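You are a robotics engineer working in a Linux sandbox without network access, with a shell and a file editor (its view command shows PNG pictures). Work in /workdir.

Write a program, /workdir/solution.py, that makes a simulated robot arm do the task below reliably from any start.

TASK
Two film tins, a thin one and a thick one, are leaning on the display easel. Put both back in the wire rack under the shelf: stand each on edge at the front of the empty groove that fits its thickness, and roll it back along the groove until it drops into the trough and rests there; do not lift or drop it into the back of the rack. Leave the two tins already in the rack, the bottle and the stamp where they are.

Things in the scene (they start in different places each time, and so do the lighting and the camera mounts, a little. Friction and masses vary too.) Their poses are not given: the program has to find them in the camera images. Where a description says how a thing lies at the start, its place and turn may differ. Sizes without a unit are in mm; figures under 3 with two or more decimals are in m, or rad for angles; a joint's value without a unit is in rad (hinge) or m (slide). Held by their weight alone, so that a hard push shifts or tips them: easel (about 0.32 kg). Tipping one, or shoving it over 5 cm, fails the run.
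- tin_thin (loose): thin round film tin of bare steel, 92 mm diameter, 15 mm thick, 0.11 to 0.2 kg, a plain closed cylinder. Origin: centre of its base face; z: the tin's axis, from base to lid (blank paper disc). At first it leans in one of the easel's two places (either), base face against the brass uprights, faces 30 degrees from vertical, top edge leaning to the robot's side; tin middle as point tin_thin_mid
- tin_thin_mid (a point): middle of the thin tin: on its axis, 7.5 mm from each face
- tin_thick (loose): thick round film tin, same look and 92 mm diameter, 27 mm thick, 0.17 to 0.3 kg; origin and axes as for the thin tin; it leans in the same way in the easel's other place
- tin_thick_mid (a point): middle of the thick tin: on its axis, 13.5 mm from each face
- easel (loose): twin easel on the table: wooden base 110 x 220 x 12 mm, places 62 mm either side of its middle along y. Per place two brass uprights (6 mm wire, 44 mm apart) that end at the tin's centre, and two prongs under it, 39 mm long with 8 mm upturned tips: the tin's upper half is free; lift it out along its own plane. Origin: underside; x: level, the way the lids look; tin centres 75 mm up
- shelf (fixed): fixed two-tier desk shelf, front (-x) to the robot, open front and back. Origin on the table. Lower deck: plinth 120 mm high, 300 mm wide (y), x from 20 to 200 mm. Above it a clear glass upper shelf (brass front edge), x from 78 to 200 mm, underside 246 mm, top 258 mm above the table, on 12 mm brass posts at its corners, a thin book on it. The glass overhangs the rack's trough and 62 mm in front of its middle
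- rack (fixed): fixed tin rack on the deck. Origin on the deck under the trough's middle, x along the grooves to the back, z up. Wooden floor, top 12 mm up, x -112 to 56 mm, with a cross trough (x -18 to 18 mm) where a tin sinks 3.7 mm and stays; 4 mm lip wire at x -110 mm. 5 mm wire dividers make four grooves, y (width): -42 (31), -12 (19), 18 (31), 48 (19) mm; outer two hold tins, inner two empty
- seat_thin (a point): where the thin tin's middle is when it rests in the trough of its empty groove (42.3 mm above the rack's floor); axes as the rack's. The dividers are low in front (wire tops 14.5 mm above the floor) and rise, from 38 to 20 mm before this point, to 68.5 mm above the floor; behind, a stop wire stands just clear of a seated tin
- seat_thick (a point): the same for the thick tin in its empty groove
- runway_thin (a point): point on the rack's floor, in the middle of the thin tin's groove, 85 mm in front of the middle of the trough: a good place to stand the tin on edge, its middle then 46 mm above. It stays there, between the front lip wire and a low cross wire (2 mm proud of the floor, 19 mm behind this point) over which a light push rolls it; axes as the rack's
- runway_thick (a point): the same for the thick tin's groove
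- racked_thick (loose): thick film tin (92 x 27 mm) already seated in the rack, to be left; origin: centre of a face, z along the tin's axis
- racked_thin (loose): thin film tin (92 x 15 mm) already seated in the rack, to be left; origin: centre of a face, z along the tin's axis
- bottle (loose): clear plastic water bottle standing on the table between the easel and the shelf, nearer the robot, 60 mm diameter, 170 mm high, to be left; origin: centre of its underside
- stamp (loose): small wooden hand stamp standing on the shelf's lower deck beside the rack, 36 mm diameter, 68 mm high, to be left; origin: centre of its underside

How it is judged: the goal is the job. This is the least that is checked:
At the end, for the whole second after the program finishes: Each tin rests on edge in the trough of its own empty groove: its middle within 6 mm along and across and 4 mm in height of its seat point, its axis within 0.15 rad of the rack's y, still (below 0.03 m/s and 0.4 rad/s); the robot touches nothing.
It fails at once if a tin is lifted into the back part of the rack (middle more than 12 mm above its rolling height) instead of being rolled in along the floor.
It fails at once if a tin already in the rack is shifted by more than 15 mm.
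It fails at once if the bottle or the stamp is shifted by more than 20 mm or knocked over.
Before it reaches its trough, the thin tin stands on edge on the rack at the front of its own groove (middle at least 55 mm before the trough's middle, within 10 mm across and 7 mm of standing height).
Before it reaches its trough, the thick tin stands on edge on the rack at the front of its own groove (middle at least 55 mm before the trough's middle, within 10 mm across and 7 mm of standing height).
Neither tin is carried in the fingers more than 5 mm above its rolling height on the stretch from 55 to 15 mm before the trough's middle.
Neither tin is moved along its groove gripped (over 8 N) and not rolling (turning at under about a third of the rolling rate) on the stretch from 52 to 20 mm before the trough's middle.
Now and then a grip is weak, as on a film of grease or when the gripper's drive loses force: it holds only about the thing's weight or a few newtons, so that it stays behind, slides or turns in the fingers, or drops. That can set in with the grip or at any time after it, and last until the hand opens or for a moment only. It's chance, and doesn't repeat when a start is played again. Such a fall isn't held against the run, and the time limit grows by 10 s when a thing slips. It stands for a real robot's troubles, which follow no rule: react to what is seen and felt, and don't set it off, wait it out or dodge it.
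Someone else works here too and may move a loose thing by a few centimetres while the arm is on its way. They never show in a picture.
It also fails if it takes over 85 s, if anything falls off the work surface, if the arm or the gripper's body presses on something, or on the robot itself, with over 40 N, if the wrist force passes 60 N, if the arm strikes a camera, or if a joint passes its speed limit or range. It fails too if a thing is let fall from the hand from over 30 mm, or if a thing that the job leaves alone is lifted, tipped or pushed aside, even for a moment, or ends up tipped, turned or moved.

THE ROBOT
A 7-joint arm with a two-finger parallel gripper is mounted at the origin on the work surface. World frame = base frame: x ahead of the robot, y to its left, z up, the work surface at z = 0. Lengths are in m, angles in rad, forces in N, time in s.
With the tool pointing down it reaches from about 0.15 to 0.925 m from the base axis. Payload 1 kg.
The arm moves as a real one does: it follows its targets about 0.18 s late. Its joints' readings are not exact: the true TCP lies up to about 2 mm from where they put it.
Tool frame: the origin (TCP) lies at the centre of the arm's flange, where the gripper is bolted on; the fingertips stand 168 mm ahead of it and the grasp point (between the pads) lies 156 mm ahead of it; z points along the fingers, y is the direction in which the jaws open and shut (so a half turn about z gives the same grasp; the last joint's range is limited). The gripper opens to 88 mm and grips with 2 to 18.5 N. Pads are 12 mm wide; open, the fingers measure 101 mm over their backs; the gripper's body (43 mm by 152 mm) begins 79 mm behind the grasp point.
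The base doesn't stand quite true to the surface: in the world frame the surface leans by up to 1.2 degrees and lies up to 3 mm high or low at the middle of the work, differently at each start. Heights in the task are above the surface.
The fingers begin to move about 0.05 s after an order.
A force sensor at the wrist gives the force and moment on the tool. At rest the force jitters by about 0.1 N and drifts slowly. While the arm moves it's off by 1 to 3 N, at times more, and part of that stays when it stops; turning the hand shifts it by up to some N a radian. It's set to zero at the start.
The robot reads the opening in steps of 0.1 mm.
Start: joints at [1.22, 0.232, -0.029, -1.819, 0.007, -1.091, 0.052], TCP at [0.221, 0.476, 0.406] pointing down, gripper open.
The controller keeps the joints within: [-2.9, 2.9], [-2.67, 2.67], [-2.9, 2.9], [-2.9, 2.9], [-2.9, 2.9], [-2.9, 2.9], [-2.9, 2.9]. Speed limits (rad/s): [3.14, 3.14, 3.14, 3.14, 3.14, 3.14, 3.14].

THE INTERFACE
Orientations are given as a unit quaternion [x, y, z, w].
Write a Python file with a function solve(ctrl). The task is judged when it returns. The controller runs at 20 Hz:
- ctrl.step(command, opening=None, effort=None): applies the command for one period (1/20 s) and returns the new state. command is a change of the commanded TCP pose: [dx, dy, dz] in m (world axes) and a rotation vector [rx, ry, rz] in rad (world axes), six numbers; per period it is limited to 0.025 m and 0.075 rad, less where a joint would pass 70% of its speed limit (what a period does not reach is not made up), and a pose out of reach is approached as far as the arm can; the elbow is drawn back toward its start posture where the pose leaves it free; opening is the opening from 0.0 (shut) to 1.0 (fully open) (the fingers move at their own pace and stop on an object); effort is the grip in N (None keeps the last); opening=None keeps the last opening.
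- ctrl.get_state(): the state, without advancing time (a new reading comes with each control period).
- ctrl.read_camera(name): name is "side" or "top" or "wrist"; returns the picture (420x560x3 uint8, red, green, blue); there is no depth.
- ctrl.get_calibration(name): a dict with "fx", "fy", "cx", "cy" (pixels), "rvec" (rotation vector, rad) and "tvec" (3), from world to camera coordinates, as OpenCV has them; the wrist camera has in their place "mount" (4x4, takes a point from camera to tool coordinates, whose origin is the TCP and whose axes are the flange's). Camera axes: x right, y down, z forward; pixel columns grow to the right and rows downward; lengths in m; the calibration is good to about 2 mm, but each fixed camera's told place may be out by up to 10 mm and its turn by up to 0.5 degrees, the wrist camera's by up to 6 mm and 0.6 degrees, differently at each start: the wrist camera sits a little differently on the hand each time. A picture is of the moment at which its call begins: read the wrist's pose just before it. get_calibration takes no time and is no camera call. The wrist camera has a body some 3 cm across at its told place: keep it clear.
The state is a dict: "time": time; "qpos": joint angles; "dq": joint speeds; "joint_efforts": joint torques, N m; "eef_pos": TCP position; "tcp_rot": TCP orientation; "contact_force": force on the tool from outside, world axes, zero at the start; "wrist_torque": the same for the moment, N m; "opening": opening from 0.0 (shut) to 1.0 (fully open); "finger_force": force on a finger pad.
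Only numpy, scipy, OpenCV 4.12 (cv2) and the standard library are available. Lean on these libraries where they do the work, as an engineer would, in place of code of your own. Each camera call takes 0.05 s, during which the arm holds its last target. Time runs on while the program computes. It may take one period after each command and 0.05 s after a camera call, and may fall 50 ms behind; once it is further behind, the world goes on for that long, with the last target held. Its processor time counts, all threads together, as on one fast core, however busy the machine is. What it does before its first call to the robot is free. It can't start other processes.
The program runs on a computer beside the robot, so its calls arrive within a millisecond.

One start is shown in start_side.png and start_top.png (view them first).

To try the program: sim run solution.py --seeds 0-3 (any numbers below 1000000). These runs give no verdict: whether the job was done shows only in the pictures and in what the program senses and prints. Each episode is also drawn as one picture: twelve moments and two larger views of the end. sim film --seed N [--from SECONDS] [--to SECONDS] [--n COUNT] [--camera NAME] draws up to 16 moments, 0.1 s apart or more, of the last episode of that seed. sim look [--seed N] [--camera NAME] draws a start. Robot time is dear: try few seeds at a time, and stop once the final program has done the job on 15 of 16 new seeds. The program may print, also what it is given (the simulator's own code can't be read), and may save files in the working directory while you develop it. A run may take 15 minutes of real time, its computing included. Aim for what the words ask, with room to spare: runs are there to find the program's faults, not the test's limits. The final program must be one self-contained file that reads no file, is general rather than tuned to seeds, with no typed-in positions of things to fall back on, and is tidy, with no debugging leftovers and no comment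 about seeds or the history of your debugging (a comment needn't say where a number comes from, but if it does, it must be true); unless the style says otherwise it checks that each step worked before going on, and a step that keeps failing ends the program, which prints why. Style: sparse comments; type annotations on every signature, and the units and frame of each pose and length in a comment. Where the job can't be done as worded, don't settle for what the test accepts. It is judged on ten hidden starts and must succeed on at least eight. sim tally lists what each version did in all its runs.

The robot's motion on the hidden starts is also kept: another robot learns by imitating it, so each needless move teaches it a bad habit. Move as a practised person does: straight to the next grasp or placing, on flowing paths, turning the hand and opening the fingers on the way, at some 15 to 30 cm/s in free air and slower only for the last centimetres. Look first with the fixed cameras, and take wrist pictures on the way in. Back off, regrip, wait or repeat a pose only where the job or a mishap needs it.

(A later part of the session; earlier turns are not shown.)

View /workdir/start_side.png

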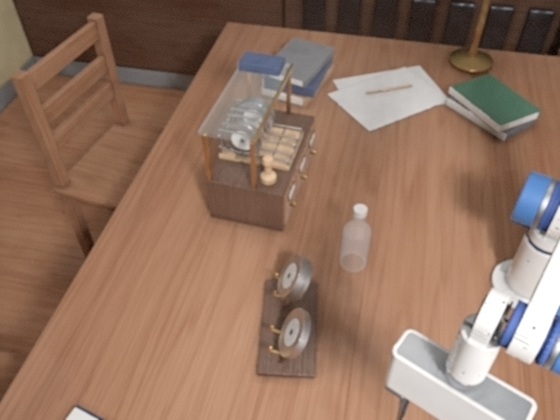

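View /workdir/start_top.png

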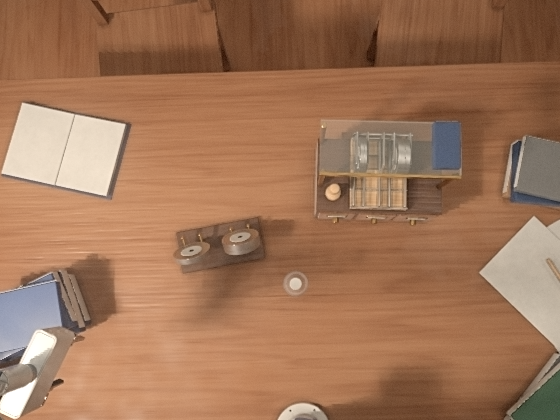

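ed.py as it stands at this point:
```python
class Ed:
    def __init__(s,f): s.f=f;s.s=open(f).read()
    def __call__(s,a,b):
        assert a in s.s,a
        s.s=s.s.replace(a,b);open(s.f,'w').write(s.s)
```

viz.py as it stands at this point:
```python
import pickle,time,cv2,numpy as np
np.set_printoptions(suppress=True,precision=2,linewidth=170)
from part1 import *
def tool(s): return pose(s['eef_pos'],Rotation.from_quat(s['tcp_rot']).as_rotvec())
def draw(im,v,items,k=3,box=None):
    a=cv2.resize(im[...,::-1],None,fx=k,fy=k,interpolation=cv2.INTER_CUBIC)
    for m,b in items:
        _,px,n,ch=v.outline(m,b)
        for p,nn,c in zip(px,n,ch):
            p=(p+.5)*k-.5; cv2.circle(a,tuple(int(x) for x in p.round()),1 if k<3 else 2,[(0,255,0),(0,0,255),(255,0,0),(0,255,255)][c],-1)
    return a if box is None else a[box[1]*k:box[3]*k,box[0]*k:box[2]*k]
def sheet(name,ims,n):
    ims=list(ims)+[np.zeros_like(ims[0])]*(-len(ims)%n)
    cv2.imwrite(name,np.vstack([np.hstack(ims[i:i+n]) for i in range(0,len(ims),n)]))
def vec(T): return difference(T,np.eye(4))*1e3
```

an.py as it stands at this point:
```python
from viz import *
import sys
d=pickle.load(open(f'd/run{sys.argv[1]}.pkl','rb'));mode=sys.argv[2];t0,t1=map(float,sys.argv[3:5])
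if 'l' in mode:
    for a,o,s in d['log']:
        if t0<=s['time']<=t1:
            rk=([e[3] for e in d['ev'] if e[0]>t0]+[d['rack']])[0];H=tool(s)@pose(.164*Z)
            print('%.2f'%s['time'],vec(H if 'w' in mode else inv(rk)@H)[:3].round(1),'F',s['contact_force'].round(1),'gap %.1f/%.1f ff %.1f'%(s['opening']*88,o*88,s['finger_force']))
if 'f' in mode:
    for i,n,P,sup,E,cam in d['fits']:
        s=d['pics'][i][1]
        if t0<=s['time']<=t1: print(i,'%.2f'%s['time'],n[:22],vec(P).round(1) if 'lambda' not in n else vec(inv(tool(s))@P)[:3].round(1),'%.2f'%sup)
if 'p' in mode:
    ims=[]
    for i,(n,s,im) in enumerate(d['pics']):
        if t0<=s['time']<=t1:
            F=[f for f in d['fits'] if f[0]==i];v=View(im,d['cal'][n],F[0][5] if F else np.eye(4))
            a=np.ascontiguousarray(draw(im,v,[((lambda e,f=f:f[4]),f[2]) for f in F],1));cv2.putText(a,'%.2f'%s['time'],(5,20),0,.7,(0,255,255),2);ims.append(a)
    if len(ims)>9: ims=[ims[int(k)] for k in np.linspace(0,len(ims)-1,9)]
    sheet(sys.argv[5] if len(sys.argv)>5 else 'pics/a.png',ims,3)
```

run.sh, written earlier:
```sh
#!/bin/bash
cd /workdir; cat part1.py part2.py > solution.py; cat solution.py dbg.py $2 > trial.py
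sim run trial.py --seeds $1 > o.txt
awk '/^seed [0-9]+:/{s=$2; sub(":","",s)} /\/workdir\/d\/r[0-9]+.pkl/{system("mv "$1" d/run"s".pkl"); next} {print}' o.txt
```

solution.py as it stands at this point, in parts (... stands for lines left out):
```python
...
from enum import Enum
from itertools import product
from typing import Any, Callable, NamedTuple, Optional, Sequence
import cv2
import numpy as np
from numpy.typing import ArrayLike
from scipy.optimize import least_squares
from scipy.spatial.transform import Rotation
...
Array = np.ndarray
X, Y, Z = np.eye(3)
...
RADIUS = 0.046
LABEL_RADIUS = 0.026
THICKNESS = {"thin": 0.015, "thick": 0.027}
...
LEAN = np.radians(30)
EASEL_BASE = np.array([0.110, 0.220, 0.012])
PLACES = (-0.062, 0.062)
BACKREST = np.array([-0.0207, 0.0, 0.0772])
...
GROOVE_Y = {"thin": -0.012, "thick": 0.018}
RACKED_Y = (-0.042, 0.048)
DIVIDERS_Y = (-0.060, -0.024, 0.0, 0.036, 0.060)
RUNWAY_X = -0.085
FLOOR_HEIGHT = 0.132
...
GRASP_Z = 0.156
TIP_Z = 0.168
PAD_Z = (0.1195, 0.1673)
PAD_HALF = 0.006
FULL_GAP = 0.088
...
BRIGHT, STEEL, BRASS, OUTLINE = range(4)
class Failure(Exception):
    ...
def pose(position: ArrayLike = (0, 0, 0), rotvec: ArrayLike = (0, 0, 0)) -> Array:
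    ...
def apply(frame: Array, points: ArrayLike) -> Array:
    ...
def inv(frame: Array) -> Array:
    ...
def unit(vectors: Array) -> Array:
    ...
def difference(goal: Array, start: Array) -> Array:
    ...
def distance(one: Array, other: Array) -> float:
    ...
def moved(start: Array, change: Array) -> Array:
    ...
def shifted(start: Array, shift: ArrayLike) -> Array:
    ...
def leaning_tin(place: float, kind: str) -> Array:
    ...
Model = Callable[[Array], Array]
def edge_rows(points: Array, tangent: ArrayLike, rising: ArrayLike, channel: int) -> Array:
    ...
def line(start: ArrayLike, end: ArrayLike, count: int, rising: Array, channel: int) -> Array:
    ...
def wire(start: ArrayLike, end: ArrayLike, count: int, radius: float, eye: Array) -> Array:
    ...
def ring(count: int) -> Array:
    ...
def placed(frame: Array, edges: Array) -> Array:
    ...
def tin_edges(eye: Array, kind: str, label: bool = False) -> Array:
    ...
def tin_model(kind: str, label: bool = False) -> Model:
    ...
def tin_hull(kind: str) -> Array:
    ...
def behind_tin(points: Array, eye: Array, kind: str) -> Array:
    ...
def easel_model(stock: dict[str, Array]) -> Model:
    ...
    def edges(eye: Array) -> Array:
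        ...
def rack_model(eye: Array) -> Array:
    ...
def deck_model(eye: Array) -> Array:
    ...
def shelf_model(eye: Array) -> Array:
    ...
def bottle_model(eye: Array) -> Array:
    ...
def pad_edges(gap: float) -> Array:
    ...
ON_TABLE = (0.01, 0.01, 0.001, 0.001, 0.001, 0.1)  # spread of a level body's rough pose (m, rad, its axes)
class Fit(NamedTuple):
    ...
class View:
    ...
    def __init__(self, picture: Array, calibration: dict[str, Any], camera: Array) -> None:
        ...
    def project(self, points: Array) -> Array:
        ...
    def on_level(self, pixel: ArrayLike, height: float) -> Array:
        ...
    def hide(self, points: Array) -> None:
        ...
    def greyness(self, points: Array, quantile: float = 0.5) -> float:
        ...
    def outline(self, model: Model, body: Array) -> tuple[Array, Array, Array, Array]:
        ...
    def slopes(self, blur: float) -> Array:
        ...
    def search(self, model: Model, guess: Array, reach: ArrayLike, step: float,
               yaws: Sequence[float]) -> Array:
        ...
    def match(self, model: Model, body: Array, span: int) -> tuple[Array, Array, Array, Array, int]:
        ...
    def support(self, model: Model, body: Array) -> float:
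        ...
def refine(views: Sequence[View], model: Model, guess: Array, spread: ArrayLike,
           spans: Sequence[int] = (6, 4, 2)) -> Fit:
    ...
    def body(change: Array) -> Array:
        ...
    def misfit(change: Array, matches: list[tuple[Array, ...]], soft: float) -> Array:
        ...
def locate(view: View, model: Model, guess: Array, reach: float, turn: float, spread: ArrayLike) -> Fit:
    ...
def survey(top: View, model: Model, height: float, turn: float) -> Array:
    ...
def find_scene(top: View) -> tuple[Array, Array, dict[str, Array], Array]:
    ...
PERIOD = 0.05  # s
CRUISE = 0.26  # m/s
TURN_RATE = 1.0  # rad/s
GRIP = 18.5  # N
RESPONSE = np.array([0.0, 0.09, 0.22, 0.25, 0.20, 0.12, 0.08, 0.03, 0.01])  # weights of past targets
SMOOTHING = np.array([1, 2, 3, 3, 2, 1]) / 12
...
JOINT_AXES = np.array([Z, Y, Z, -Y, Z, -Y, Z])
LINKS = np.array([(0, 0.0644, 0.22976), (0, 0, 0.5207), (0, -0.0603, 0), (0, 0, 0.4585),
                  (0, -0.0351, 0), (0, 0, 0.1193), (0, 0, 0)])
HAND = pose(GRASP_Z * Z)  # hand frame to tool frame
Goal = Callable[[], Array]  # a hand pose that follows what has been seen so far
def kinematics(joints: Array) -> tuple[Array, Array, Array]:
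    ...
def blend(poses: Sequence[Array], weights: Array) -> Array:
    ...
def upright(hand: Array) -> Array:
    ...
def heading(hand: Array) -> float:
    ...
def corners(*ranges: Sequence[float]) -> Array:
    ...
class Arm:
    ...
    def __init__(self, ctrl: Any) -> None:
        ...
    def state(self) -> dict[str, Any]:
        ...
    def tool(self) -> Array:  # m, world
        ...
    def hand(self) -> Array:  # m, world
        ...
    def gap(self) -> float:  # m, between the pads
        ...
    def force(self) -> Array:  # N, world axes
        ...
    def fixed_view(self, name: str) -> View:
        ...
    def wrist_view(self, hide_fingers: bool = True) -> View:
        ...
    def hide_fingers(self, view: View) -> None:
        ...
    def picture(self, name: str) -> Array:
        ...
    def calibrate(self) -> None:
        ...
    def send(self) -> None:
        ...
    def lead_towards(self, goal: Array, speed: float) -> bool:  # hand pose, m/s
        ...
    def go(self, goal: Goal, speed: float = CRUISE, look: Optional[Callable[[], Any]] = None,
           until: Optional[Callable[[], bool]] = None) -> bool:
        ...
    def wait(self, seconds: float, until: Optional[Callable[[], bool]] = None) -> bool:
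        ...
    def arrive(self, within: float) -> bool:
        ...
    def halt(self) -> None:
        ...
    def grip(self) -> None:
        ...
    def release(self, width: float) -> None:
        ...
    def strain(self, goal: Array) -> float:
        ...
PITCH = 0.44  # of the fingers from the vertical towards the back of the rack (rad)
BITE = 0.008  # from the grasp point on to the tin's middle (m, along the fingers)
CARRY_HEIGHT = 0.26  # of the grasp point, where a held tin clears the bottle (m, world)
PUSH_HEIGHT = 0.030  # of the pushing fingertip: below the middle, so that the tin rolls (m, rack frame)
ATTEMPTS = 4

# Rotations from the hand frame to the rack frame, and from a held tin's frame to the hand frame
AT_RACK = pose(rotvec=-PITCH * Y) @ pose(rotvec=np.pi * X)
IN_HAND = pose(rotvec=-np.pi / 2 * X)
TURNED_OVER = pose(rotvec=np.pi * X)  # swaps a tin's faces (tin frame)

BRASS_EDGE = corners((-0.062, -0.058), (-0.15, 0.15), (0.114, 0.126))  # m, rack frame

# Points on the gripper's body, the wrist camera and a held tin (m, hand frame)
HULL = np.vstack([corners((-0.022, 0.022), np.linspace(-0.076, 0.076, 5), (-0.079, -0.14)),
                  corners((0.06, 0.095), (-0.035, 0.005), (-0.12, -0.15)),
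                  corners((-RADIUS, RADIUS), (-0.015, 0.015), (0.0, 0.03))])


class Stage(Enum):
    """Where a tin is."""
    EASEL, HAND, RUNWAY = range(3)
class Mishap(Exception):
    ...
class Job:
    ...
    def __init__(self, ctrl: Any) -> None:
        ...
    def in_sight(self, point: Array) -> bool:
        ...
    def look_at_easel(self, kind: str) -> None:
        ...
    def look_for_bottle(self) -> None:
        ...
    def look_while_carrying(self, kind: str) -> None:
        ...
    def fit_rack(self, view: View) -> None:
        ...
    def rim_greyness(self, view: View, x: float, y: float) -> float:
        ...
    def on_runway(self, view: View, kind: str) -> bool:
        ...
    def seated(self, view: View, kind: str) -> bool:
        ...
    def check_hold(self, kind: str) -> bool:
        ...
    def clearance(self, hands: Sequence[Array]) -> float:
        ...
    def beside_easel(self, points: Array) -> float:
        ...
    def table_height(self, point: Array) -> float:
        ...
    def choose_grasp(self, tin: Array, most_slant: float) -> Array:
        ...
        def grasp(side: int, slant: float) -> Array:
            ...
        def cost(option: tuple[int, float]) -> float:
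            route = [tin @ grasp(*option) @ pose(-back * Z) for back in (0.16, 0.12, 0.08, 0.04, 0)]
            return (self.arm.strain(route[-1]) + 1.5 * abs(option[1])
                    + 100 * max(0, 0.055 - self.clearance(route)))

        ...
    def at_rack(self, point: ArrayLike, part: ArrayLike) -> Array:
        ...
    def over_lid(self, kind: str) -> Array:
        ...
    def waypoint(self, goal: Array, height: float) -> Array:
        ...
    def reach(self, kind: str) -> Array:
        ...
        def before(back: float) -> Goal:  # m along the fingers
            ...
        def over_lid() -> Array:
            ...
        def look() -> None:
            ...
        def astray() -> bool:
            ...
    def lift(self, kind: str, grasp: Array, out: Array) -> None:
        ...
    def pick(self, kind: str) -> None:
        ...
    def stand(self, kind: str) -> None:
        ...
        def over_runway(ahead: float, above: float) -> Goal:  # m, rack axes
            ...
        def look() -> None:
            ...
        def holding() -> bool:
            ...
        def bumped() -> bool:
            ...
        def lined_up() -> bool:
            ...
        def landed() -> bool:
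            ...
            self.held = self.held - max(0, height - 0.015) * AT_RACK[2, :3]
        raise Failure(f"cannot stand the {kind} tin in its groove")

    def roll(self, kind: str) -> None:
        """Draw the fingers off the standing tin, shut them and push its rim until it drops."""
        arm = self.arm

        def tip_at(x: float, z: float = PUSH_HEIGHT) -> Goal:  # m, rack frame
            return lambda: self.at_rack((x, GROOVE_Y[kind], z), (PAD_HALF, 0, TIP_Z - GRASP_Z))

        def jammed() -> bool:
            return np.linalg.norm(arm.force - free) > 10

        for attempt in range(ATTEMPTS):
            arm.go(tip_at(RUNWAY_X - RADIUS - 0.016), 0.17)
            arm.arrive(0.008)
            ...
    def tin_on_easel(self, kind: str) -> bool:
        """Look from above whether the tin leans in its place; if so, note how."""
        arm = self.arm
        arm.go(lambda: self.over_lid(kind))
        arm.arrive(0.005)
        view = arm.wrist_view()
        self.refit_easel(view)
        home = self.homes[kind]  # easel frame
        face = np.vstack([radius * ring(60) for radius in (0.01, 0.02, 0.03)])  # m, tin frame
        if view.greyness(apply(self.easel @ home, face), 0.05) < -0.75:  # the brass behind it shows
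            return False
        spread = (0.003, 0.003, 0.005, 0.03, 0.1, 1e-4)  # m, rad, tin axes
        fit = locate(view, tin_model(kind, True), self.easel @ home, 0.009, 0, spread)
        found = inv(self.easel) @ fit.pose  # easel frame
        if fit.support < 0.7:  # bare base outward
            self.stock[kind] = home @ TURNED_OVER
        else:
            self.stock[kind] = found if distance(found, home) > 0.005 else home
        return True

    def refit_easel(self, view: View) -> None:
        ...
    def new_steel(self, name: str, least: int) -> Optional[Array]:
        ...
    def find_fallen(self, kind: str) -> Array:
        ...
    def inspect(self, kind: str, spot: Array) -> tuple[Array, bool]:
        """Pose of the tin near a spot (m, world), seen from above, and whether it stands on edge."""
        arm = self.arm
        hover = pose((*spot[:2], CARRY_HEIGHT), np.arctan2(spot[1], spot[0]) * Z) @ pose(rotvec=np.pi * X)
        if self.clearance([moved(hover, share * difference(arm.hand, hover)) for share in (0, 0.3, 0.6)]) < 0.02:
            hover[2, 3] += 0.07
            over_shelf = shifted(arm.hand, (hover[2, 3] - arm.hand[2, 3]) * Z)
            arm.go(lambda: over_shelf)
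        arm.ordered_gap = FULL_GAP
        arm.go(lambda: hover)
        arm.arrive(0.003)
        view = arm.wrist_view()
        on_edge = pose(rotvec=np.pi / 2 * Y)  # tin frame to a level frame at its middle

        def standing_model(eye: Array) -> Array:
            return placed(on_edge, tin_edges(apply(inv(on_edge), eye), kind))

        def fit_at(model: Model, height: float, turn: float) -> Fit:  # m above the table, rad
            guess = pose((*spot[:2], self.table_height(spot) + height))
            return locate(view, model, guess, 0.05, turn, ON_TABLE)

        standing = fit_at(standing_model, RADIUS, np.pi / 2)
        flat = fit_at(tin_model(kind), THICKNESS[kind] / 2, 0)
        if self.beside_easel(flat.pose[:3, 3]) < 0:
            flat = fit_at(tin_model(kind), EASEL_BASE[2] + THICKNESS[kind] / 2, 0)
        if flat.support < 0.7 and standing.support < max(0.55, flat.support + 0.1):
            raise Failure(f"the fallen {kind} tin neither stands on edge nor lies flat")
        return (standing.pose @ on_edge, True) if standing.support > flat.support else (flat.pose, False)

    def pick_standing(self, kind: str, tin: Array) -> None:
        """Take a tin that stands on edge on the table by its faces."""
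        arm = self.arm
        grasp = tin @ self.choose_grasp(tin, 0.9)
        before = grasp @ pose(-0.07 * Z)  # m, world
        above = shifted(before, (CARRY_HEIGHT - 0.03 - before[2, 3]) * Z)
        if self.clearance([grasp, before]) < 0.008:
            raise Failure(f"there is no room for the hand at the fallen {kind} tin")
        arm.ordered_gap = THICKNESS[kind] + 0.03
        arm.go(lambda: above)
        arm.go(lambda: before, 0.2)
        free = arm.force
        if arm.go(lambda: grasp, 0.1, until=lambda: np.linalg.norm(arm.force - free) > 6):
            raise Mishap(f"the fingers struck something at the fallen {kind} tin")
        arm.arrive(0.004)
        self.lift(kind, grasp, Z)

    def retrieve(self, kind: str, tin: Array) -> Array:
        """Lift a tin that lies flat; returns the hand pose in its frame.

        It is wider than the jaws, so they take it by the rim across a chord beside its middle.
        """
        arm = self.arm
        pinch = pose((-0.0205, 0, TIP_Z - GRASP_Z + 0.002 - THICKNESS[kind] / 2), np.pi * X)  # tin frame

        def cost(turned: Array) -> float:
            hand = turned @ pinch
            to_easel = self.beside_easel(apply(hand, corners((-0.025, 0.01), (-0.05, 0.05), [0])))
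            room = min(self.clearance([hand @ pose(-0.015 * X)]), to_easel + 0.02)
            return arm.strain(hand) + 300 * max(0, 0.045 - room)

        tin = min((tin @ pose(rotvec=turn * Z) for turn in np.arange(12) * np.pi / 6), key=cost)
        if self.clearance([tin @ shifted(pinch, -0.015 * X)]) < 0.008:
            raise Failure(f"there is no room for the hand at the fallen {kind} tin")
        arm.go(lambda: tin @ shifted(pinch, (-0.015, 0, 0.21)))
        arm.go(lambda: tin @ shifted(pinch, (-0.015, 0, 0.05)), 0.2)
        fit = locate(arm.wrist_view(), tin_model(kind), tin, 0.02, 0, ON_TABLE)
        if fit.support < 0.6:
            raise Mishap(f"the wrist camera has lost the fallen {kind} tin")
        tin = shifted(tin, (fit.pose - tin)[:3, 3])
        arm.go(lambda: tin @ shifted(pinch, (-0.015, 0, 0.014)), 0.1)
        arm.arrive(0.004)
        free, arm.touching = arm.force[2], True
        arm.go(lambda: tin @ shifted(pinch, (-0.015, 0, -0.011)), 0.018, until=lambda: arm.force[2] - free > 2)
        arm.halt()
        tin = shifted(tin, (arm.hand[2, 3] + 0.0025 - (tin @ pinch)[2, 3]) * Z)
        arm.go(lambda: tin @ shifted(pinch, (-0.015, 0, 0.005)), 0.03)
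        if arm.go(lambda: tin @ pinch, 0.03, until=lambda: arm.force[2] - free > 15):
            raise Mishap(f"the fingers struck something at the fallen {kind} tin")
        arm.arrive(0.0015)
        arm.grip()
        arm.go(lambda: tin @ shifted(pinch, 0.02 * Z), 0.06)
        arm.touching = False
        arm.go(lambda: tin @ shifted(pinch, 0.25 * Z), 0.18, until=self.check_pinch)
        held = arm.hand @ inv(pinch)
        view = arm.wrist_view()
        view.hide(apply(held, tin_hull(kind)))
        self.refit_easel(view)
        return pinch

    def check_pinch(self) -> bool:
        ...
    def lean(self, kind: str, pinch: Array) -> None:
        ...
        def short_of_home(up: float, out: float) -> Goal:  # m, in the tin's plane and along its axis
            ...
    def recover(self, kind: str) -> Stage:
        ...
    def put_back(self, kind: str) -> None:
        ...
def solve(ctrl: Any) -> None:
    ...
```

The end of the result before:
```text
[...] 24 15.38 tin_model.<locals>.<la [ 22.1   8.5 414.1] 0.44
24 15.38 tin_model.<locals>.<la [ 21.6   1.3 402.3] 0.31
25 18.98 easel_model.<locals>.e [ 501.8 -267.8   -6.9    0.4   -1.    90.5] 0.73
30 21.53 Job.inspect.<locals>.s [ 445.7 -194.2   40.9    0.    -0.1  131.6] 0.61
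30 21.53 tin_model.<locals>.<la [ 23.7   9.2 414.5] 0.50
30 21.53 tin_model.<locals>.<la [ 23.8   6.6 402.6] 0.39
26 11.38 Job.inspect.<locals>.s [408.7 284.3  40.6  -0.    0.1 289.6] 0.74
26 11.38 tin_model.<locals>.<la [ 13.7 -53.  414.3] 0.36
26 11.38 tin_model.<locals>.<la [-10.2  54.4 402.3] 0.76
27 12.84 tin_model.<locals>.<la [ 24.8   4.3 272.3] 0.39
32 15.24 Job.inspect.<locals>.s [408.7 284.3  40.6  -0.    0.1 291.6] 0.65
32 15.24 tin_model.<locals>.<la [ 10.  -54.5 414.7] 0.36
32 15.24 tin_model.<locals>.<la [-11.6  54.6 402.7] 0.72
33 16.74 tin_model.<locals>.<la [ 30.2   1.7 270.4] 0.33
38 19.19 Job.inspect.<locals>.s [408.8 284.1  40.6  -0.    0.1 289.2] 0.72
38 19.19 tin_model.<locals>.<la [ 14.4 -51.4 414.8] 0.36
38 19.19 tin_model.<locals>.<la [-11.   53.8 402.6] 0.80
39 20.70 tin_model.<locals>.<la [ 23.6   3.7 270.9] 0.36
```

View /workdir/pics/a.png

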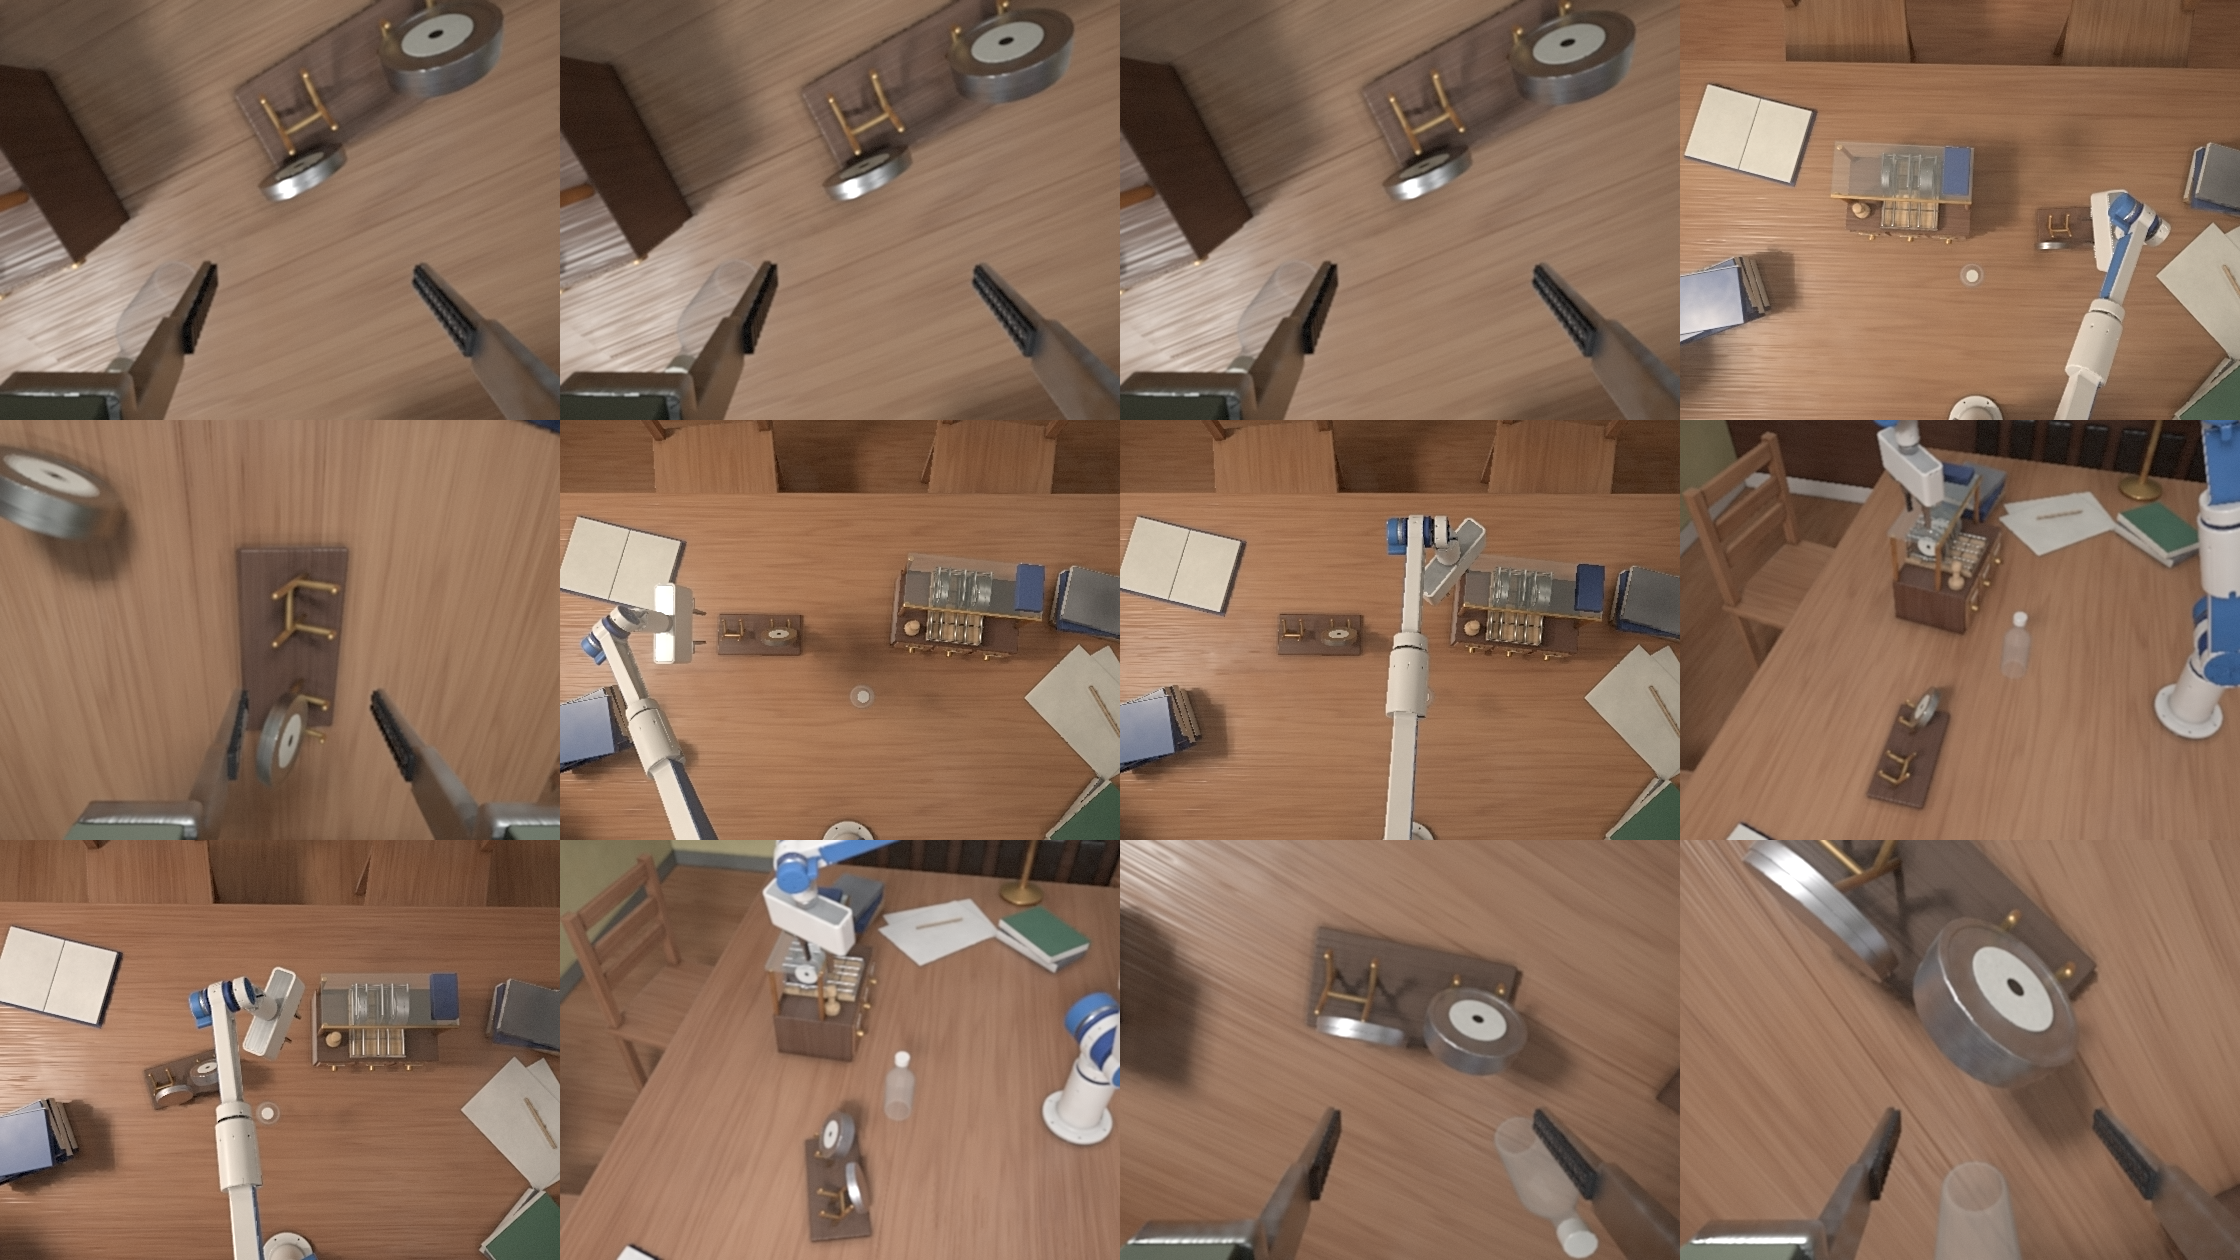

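```bash
cd /workdir && python3 - <<'E'
from ed import Ed
rep=Ed('part2.py')
rep('''            return locate(view, model, guess, 0.05, turn, ON_TABLE)
''','''            fit = locate(view, model, guess, 0.05, turn, ON_TABLE)
            if self.beside_easel(fit.pose[:3, 3]) > 0:
                return fit
            return locate(view, model, shifted(guess, EASEL_BASE[2] * Z), 0.05, turn, ON_TABLE)
''')
rep('''        if self.beside_easel(flat.pose[:3, 3]) < 0:
            flat = fit_at(tin_model(kind), EASEL_BASE[2] + THICKNESS[kind] / 2, 0)
''','')
rep('''        view = arm.wrist_view()
        on_edge =''','''        view = arm.wrist_view()
        for other, tin in self.stock.items():
            view.hide(apply(self.easel @ tin, tin_hull(other)))
        on_edge =''')
rep('''            return (self.arm.strain(route[-1]) + 1.5 * abs(option[1])
''','''            tops = np.abs(apply(inv(route[-1]) @ self.easel, UPRIGHT_TOPS))  # m, hand axes
            beside_fingers = np.maximum(tops[:, 0], tops[:, 1] - 0.03).min()  # m
            return (self.arm.strain(route[-1]) + 1.5 * abs(option[1]) + 300 * max(0, 0.017 - beside_fingers)
''')
rep('''# m, rack frame

# Points on the gripper''','''# m, rack frame
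UPRIGHT_TOPS = BACKREST + corners([0], np.add.outer(PLACES, (-0.022, 0.022)).ravel(), [0])  # m, easel frame

# Points on the gripper''')
rep("if arm.go(lambda: grasp, 0.1, until","if arm.go(lambda: grasp, 0.06, until")
rep("Take a tin that stands on edge on the table by its faces.","Take a fallen tin that stands on edge by its faces.")
E
./run.sh 17 fc.py; ./run.sh 20-21 fc.py; python3 -m pyflakes solution.py; awk 'length>120' solution.py
```

```text
seed 17: ran (14.37 s, 0.42 s of it while the program computed)
  peaks : {'wrist_N': 5.23, 'joint_speed': 0.45}
    fault at 6.0333
    Mishap: the thin tin is not in the fingers
    Stopped: the fallen thin tin neither stands on edge nor lies flat
    [(0.48, 'pick', ['thin']), (6.03, 'stand', ['thin']), (6.18, 'recover', ['thin']), (6.23, 'tin_on_easel', ['thin']), (7.23, 'find_fallen', ['thin']), (11.23, 'inspect', ['thin'])]
1 run
seed 20: ran (43.92 s, 0.42 s of it while the program computed)
  peaks : {'wrist_N': 19.11, 'joint_speed': 0.48}
    fault at 4.3833
    Mishap: the thin tin is not in the fingers
     release [-181.7  536.4  -39.1] held [0. 0. 8.] dF [-1.8 -0.7  3.1]
     release [-85.9 -11.8  41.3] held [0. 0. 8.] dF [-1.1 -0.3  4.6]
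     release [-85.2  17.7  48.2] held [0. 0. 8.] dF [-0.3 -0.1  4. ]
    Both tins rest in their troughs.
    [(0.48, 'pick', ['thin']), (4.38, 'stand', ['thin']), (4.53, 'recover', ['thin']), (4.58, 'tin_on_easel', ['thin']), (5.68, 'find_fallen', ['thin']), (6.28, 'inspect', ['thin']), (8.07, 'retrieve', ['thin']), (14.02, 'lean', ['thin']), (18.32, 'tin_on_easel', ['thin']), (20.32, 'pick', ['thin']), (23.17, 'stand', ['thin']), (27.47, 'roll', ['thin']), (30.37, 'pick', ['thick']), (35.32, 'stand', ['thick']), (39.17, 'roll', ['thick'])]
seed 21: ran (27.64 s, 0.59 s of it while the program computed)
  peaks : {'wrist_N': 9.91, 'joint_speed': 0.46}
    fault at 6.2833
    Mishap: the thin tin is not in the fingers
    Mishap: the wrist camera has lost the fallen thin tin
    Mishap: the wrist camera has lost the fallen thin tin
    Mishap: the wrist camera has lost the fallen thin tin
    Stopped: the thin tin keeps getting away
    [(0.53, 'pick', ['thin']), (6.28, 'stand', ['thin']), (6.43, 'recover', ['thin']), (6.48, 'tin_on_easel', ['thin']), (7.58, 'find_fallen', ['thin']), (8.18, 'inspect', ['thin']), (10.08, 'retrieve', ['thin']), (11.68, 'recover', ['thin']), (11.93, 'tin_on_easel', ['thin']), (14.93, 'find_fallen', ['thin']), (15.53, 'inspect', ['thin']), (17.38, 'retrieve', ['thin']), (19.03, 'recover', ['thin']), (19.28, 'tin_on_easel', ['thin']), (22.23, 'find_fallen', ['thin']), (22.83, 'inspect', ['thin']), (24.68, 'retrieve', ['thin'])]
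2 run
```

```bash
cd /workdir && python3 - <<'E'
from viz import *
ims=[]
for sd,T in((17,[('wrist',6.8),('top',11),('wrist',14.4)]),(21,[('top',7.6),('wrist',10),('wrist',11.6)])):
  d=pickle.load(open(f'd/run{sd}.pkl','rb'))
  ims.append(np.hstack([min((p for p in d['pics'] if p[0]==n),key=lambda p:abs(p[1]['time']-t))[2] for n,t in T]))
cv2.imwrite('pics/a.png',np.vstack(ims)[...,::-1])
E
python3 an.py 17 f 9 22;  python3 an.py 21 f 8 28
```

View /workdir/pics/a.png

```text
26 12.93 Job.inspect.<locals>.s [ 452.9 -196.8   41.4   -0.     0.    57.6] 0.50
26 12.93 Job.inspect.<locals>.s [ 454.8 -197.6   53.4   -0.     0.    53.9] 0.48
26 12.93 tin_model.<locals>.<la [ 33.7  20.9 482.9] 0.36
26 12.93 tin_model.<locals>.<la [ 36.3  17.8 470.9] 0.36
19 9.98 Job.inspect.<locals>.s [ 393.7 -113.1   45.    -0.     0.   -28.8] 0.33
19 9.98 tin_model.<locals>.<la [  3.9  42.4 408.7] 0.89
20 11.63 tin_model.<locals>.<la [ 39.1  -3.6 271.9] 0.56
21 14.43 easel_model.<locals>.e [ 481.7 -143.6   -1.3   -0.4   -0.3  -81.1] 0.92
26 17.33 Job.inspect.<locals>.s [ 389.2 -118.1   45.    -0.     0.   259.9] 0.28
26 17.33 tin_model.<locals>.<la [  1.2  42.1 408.5] 0.80
27 18.98 tin_model.<locals>.<la [ 37.4  -0.8 269.2] 0.44
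28 21.73 easel_model.<locals>.e [ 481.7 -143.6   -1.4   -0.5   -0.4  -81.5] 0.92
33 24.58 Job.inspect.<locals>.s [ 393.6 -112.4   45.     0.    -0.   246.4] 0.28
33 24.58 tin_model.<locals>.<la [ -1.6  41.6 408.7] 0.83
34 26.23 tin_model.<locals>.<la [ 37.1  -1.1 272.7] 0.53
```

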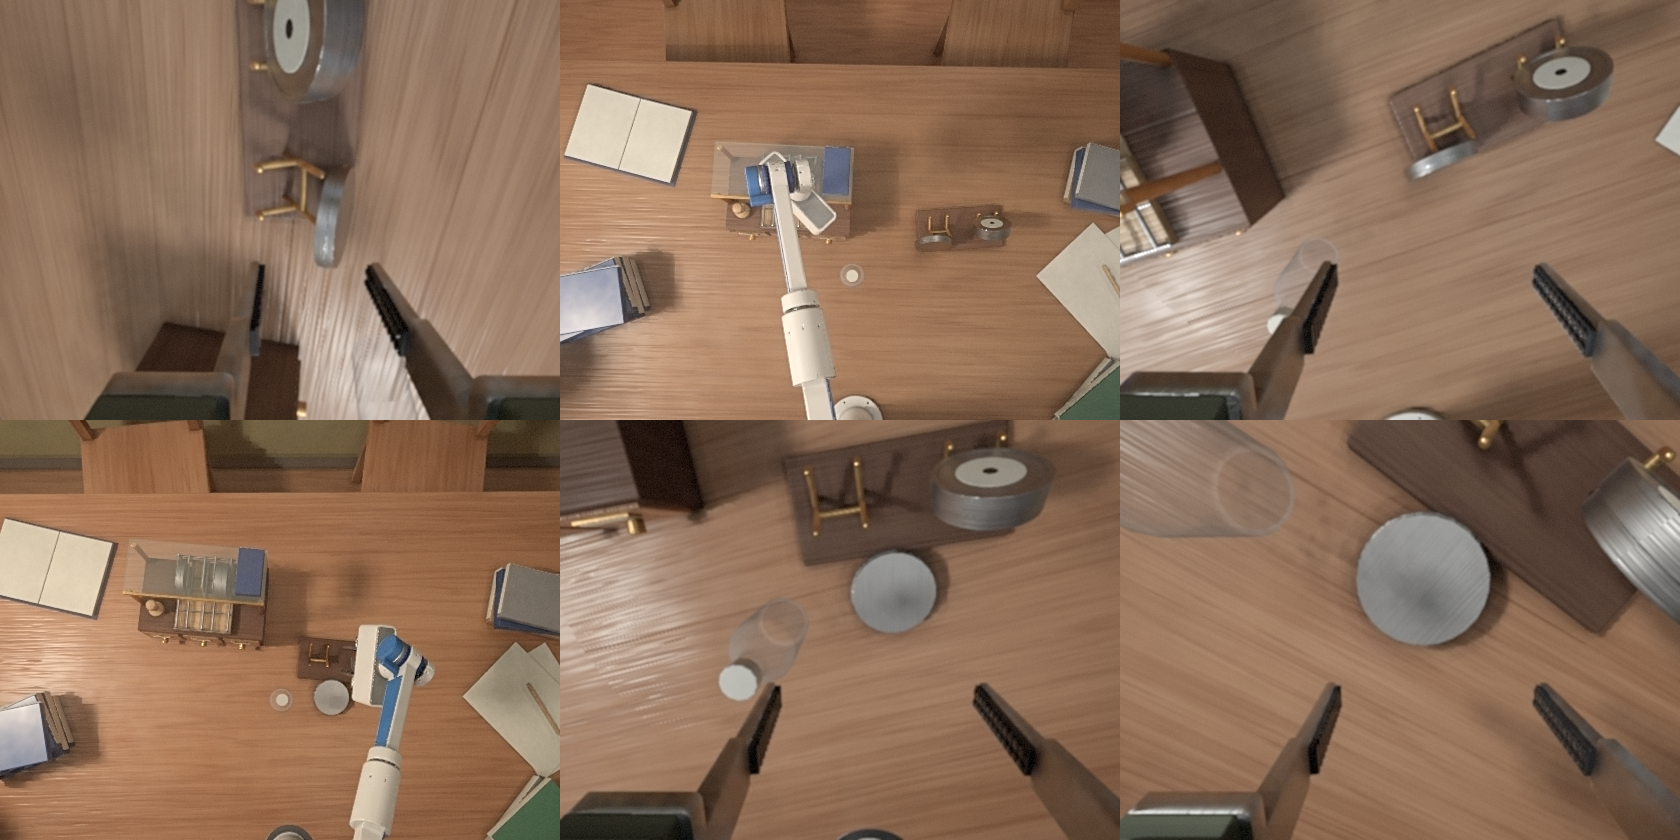

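```bash
cd /workdir && python3 - <<'E'
from ed import Ed
rep=Ed('part2.py')
s=open('part2.py').read()
a=s.index("        on_edge = pose(rotvec=np.pi / 2 * Y)");b=s.index("    def pick_standing")
rep(s[a:b],'''
        def fit_at(tilt: float, height: float, turn: float) -> Fit:  # rad from flat, m above the table, rad
            tilted = pose(rotvec=tilt * Y)  # tin frame to a level frame at its middle
            for floor in (0, EASEL_BASE[2]):
                fit = locate(view, lambda eye: placed(tilted, tin_edges(apply(inv(tilted), eye), kind)),
                             pose((*spot[:2], self.table_height(spot) + floor + height)), 0.05, turn, ON_TABLE)
                if self.beside_easel(fit.pose[:3, 3]) > 0:
                    break
            return Fit(fit.pose @ tilted, fit.support)

        leans = (0, -0.25, 0.25) if self.beside_easel(spot) < 0.03 else [0]  # rad, against the easel
        standing = max((fit_at(np.pi / 2 + lean, RADIUS, np.pi / 2) for lean in leans),
                       key=lambda option: option.support)
        flat = fit_at(0, THICKNESS[kind] / 2, 0)
        if flat.support < 0.7 and standing.support < max(0.55, flat.support + 0.1):
            raise Failure(f"the fallen {kind} tin neither stands on edge nor lies flat")
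        return (standing.pose, True) if standing.support > flat.support else (self.propped(flat.pose), False)

    def propped(self, tin: Array) -> Array:
        """A flat tin's pose, tilted if its edge lies on the easel's base."""
        middle = apply(inv(self.easel), tin[:3, 3]) * [1, 1, 0]  # m, easel frame
        to_base = self.easel[:3, :3] @ (np.clip(middle, -EASEL_BASE / 2, EASEL_BASE / 2) - middle)  # m, world
        if not 0 < np.linalg.norm(to_base) < RADIUS - 0.003:
            return tin
        tilt = np.arctan2(EASEL_BASE[2], RADIUS + np.linalg.norm(to_base))
        return moved(tin, np.r_[RADIUS * np.sin(tilt) * Z, tilt * np.cross(unit(to_base), Z)])

''')
rep('''        fit = locate(arm.wrist_view(), tin_model(kind), tin, 0.02, 0, ON_TABLE)
''','''        fit = locate(arm.wrist_view(), tin_model(kind), tin, 0.02, 0, (0.01, 0.01, 0.003, *ON_TABLE[3:]))
''')
E
./run.sh 17 fc.py; ./run.sh 21 fc.py; ./run.sh 23-24 fc.py; python3 -m pyflakes solution.py; awk 'length>120' solution.py
```

```text
seed 17: ran (41.79 s, 0.94 s of it while the program computed)
  peaks : {'wrist_N': 9.25, 'joint_speed': 0.45}
    fault at 6.1
    Mishap: the thin tin is not in the fingers
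    Mishap: the thin tin is not in the fingers
     release [-85.7 -12.2  47.6] held [-0. -0.  9.] dF [0.5 0.3 2.9]
     release [-85.8  17.9  47.8] held [0. 0. 8.] dF [-1.1  0.1  6.1]
    Both tins rest in their troughs.
    [(0.5, 'pick', ['thin']), (6.0, 'stand', ['thin']), (6.25, 'recover', ['thin']), (6.3, 'tin_on_easel', ['thin']), (7.3, 'find_fallen', ['thin']), (7.9, 'inspect', ['thin']), (9.35, 'pick_standing', ['thin']), (12.15, 'recover', ['thin']), (12.75, 'tin_on_easel', ['thin']), (14.4, 'find_fallen', ['thin']), (15.0, 'inspect', ['thin']), (16.54, 'pick_standing', ['thin']), (20.99, 'stand', ['thin']), (25.64, 'roll', ['thin']), (28.54, 'pick', ['thick']), (33.04, 'stand', ['thick']), (36.94, 'roll', ['thick'])]
1 run
seed 21: ran (45.07 s, 0.47 s of it while the program computed)
  peaks : {'wrist_N': 12.6, 'joint_speed': 0.49}
    fault at 6.3167
    Mishap: the thin tin is not in the fingers
     release [-176.4 -298.1  -31.5] held [0. 0. 8.] dF [-1.2 -0.9  3.6]
     release [-85.4 -11.4  46.6] held [0. 0. 8.] dF [-1.1 -0.8  5.5]
     release [-85.8  17.9  45.9] held [0. 0. 8.] dF [-0.5 -0.3  4.3]
    Both tins rest in their troughs.
    [(0.47, 'pick', ['thin']), (6.22, 'stand', ['thin']), (6.47, 'recover', ['thin']), (6.52, 'tin_on_easel', ['thin']), (7.62, 'find_fallen', ['thin']), (8.22, 'inspect', ['thin']), (10.17, 'retrieve', ['thin']), (16.27, 'lean', ['thin']), (20.52, 'tin_on_easel', ['thin']), (22.52, 'pick', ['thin']), (25.52, 'stand', ['thin']), (29.17, 'roll', ['thin']), (32.07, 'pick', ['thick']), (36.42, 'stand', ['thick']), (40.22, 'roll', ['thick'])]
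1 run
seed 23: ran (16.09 s, 0.44 s of it while the program computed)
  peaks : {'wrist_N': 7.59, 'joint_speed': 0.46}
    fault at 6.1417
    Mishap: the thick tin is not in the fingers
    Stopped: the fallen thick tin is not to be seen at rest on the table within reach
    [(0.54, 'pick', ['thick']), (6.14, 'stand', ['thick']), (6.29, 'recover', ['thick']), (6.34, 'tin_on_easel', ['thick']), (7.44, 'find_fallen', ['thick'])]
seed 24: ran (30.56 s, 0.71 s of it while the program computed)
  peaks : {'wrist_N': 5.16, 'joint_speed': 0.48}
    fault at 4.375
    Mishap: the thin tin is not in the fingers
     release [-86.  -12.4  46.7] held [0. 0. 8.] dF [-1.8  0.6  6.1]
     release [-86.1  17.7  50.2] held [0. 0. 8.] dF [-1.8  0.7  5.7]
    Both tins rest in their troughs.
    [(0.57, 'pick', ['thin']), (4.28, 'stand', ['thin']), (4.53, 'recover', ['thin']), (4.58, 'tin_on_easel', ['thin']), (5.53, 'find_fallen', ['thin']), (6.12, 'inspect', ['thin']), (7.51, 'pick_standing', ['thin']), (11.31, 'stand', ['thin']), (15.16, 'roll', ['thin']), (18.06, 'pick', ['thick']), (22.36, 'stand', ['thick']), (25.81, 'roll', ['thick'])]
2 run
```

```bash
cd /workdir && sim film --seed 23 --from 6 --to 10 --n 8 | tee f.txt; cp $(awk '{print $2}' f.txt) pics/b.png; cat part1.py part2.py > solution.py; sim run solution.py --seeds 2000-2015 | grep -v -E 'drawn|printed' | sed 's/(forces.*limit)//'; python3 ends.py 2000 2015; cat ends.py
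```

View /workdir/pics/b.png

View /workdir/pics/a.png

```text
picture: /workdir/pics/part_5_23.png
seed 2000: ran (23.92 s, 0.38 s of it while the program computed)
  peaks : {'wrist_N': 4.48, 'joint_speed': 0.45}
    Both tins rest in their troughs.
seed 2001: ran (24.87 s, 0.42 s of it while the program computed)
  peaks : {'wrist_N': 7.84, 'joint_speed': 0.49}
    Both tins rest in their troughs.
seed 2002: ran (24.77 s, 0.38 s of it while the program computed)
  peaks : {'wrist_N': 3.75, 'joint_speed': 0.46}
    Both tins rest in their troughs.
seed 2003: ran (23.91 s, 0.36 s of it while the program computed)
  peaks : {'wrist_N': 3.9, 'joint_speed': 0.47}
    Both tins rest in their troughs.
seed 2004: ran (24.52 s, 0.33 s of it while the program computed)
  peaks : {'wrist_N': 5.52, 'joint_speed': 0.48}
    Both tins rest in their troughs.
seed 2005: ran (25.98 s, 0.33 s of it while the program computed)
  peaks : {'wrist_N': 5.23, 'joint_speed': 0.44}
    Both tins rest in their troughs.
seed 2006: ran (25.99 s, 0.39 s of it while the program computed)
  peaks : {'wrist_N': 6.82, 'joint_speed': 0.45}
    Both tins rest in their troughs.
seed 2007: ran (23.3 s, 0.4 s of it while the program computed)
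  peaks : {'wrist_N': 4.38, 'joint_speed': 0.48}
    Both tins rest in their troughs.
seed 2008: ran (25.46 s, 0.31 s of it while the program computed)
  peaks : {'wrist_N': 7.94, 'joint_speed': 0.48}
    Both tins rest in their troughs.
seed 2009: ran (26.32 s, 0.42 s of it while the program computed)
  peaks : {'wrist_N': 7.5, 'joint_speed': 0.45}
    Both tins rest in their troughs.
seed 2010: ran (25.91 s, 0.36 s of it while the program computed)
  peaks : {'wrist_N': 5.09, 'joint_speed': 0.45}
    Both tins rest in their troughs.
seed 2011: ran (24.49 s, 0.34 s of it while the program computed)
  peaks : {'wrist_N': 4.23, 'joint_speed': 0.48}
    Both tins rest in their troughs.
seed 2012: ran (26.88 s, 0.43 s of it while the program computed)
  peaks : {'wrist_N': 5.44, 'joint_speed': 0.45}
    Both tins rest in their troughs.
seed 2013: ran (24.77 s, 0.37 s of it while the program computed)
  peaks : {'wrist_N': 5.26, 'joint_speed': 0.49}
    Both tins rest in their troughs.
seed 2014: ran (25.29 s, 0.34 s of it while the program computed)
  peaks : {'wrist_N': 6.08, 'joint_speed': 0.44}
    Both tins rest in their troughs.
seed 2015: ran (24.65 s, 0.4 s of it while the program computed)
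  peaks : {'wrist_N': 8.83, 'joint_speed': 0.48}
    Both tins rest in their troughs.
16 run
from viz import *
import sys,glob,os
ims=[]
for sd in range(int(sys.argv[1]),int(sys.argv[2])+1):
    a=cv2.imread(max(glob.glob(f'pics/film_*_{sd}.png'),key=os.path.getmtime))[675:];a=cv2.resize(np.hstack([a[:300,130:480],a[80:380,680:1130]]),None,fx=.625,fy=.625,interpolation=cv2.INTER_AREA);cv2.putText(a,str(sd),(255,180),0,.6,(0,255,255),2);ims.append(a)
sheet('pics/a.png',ims,4)
```

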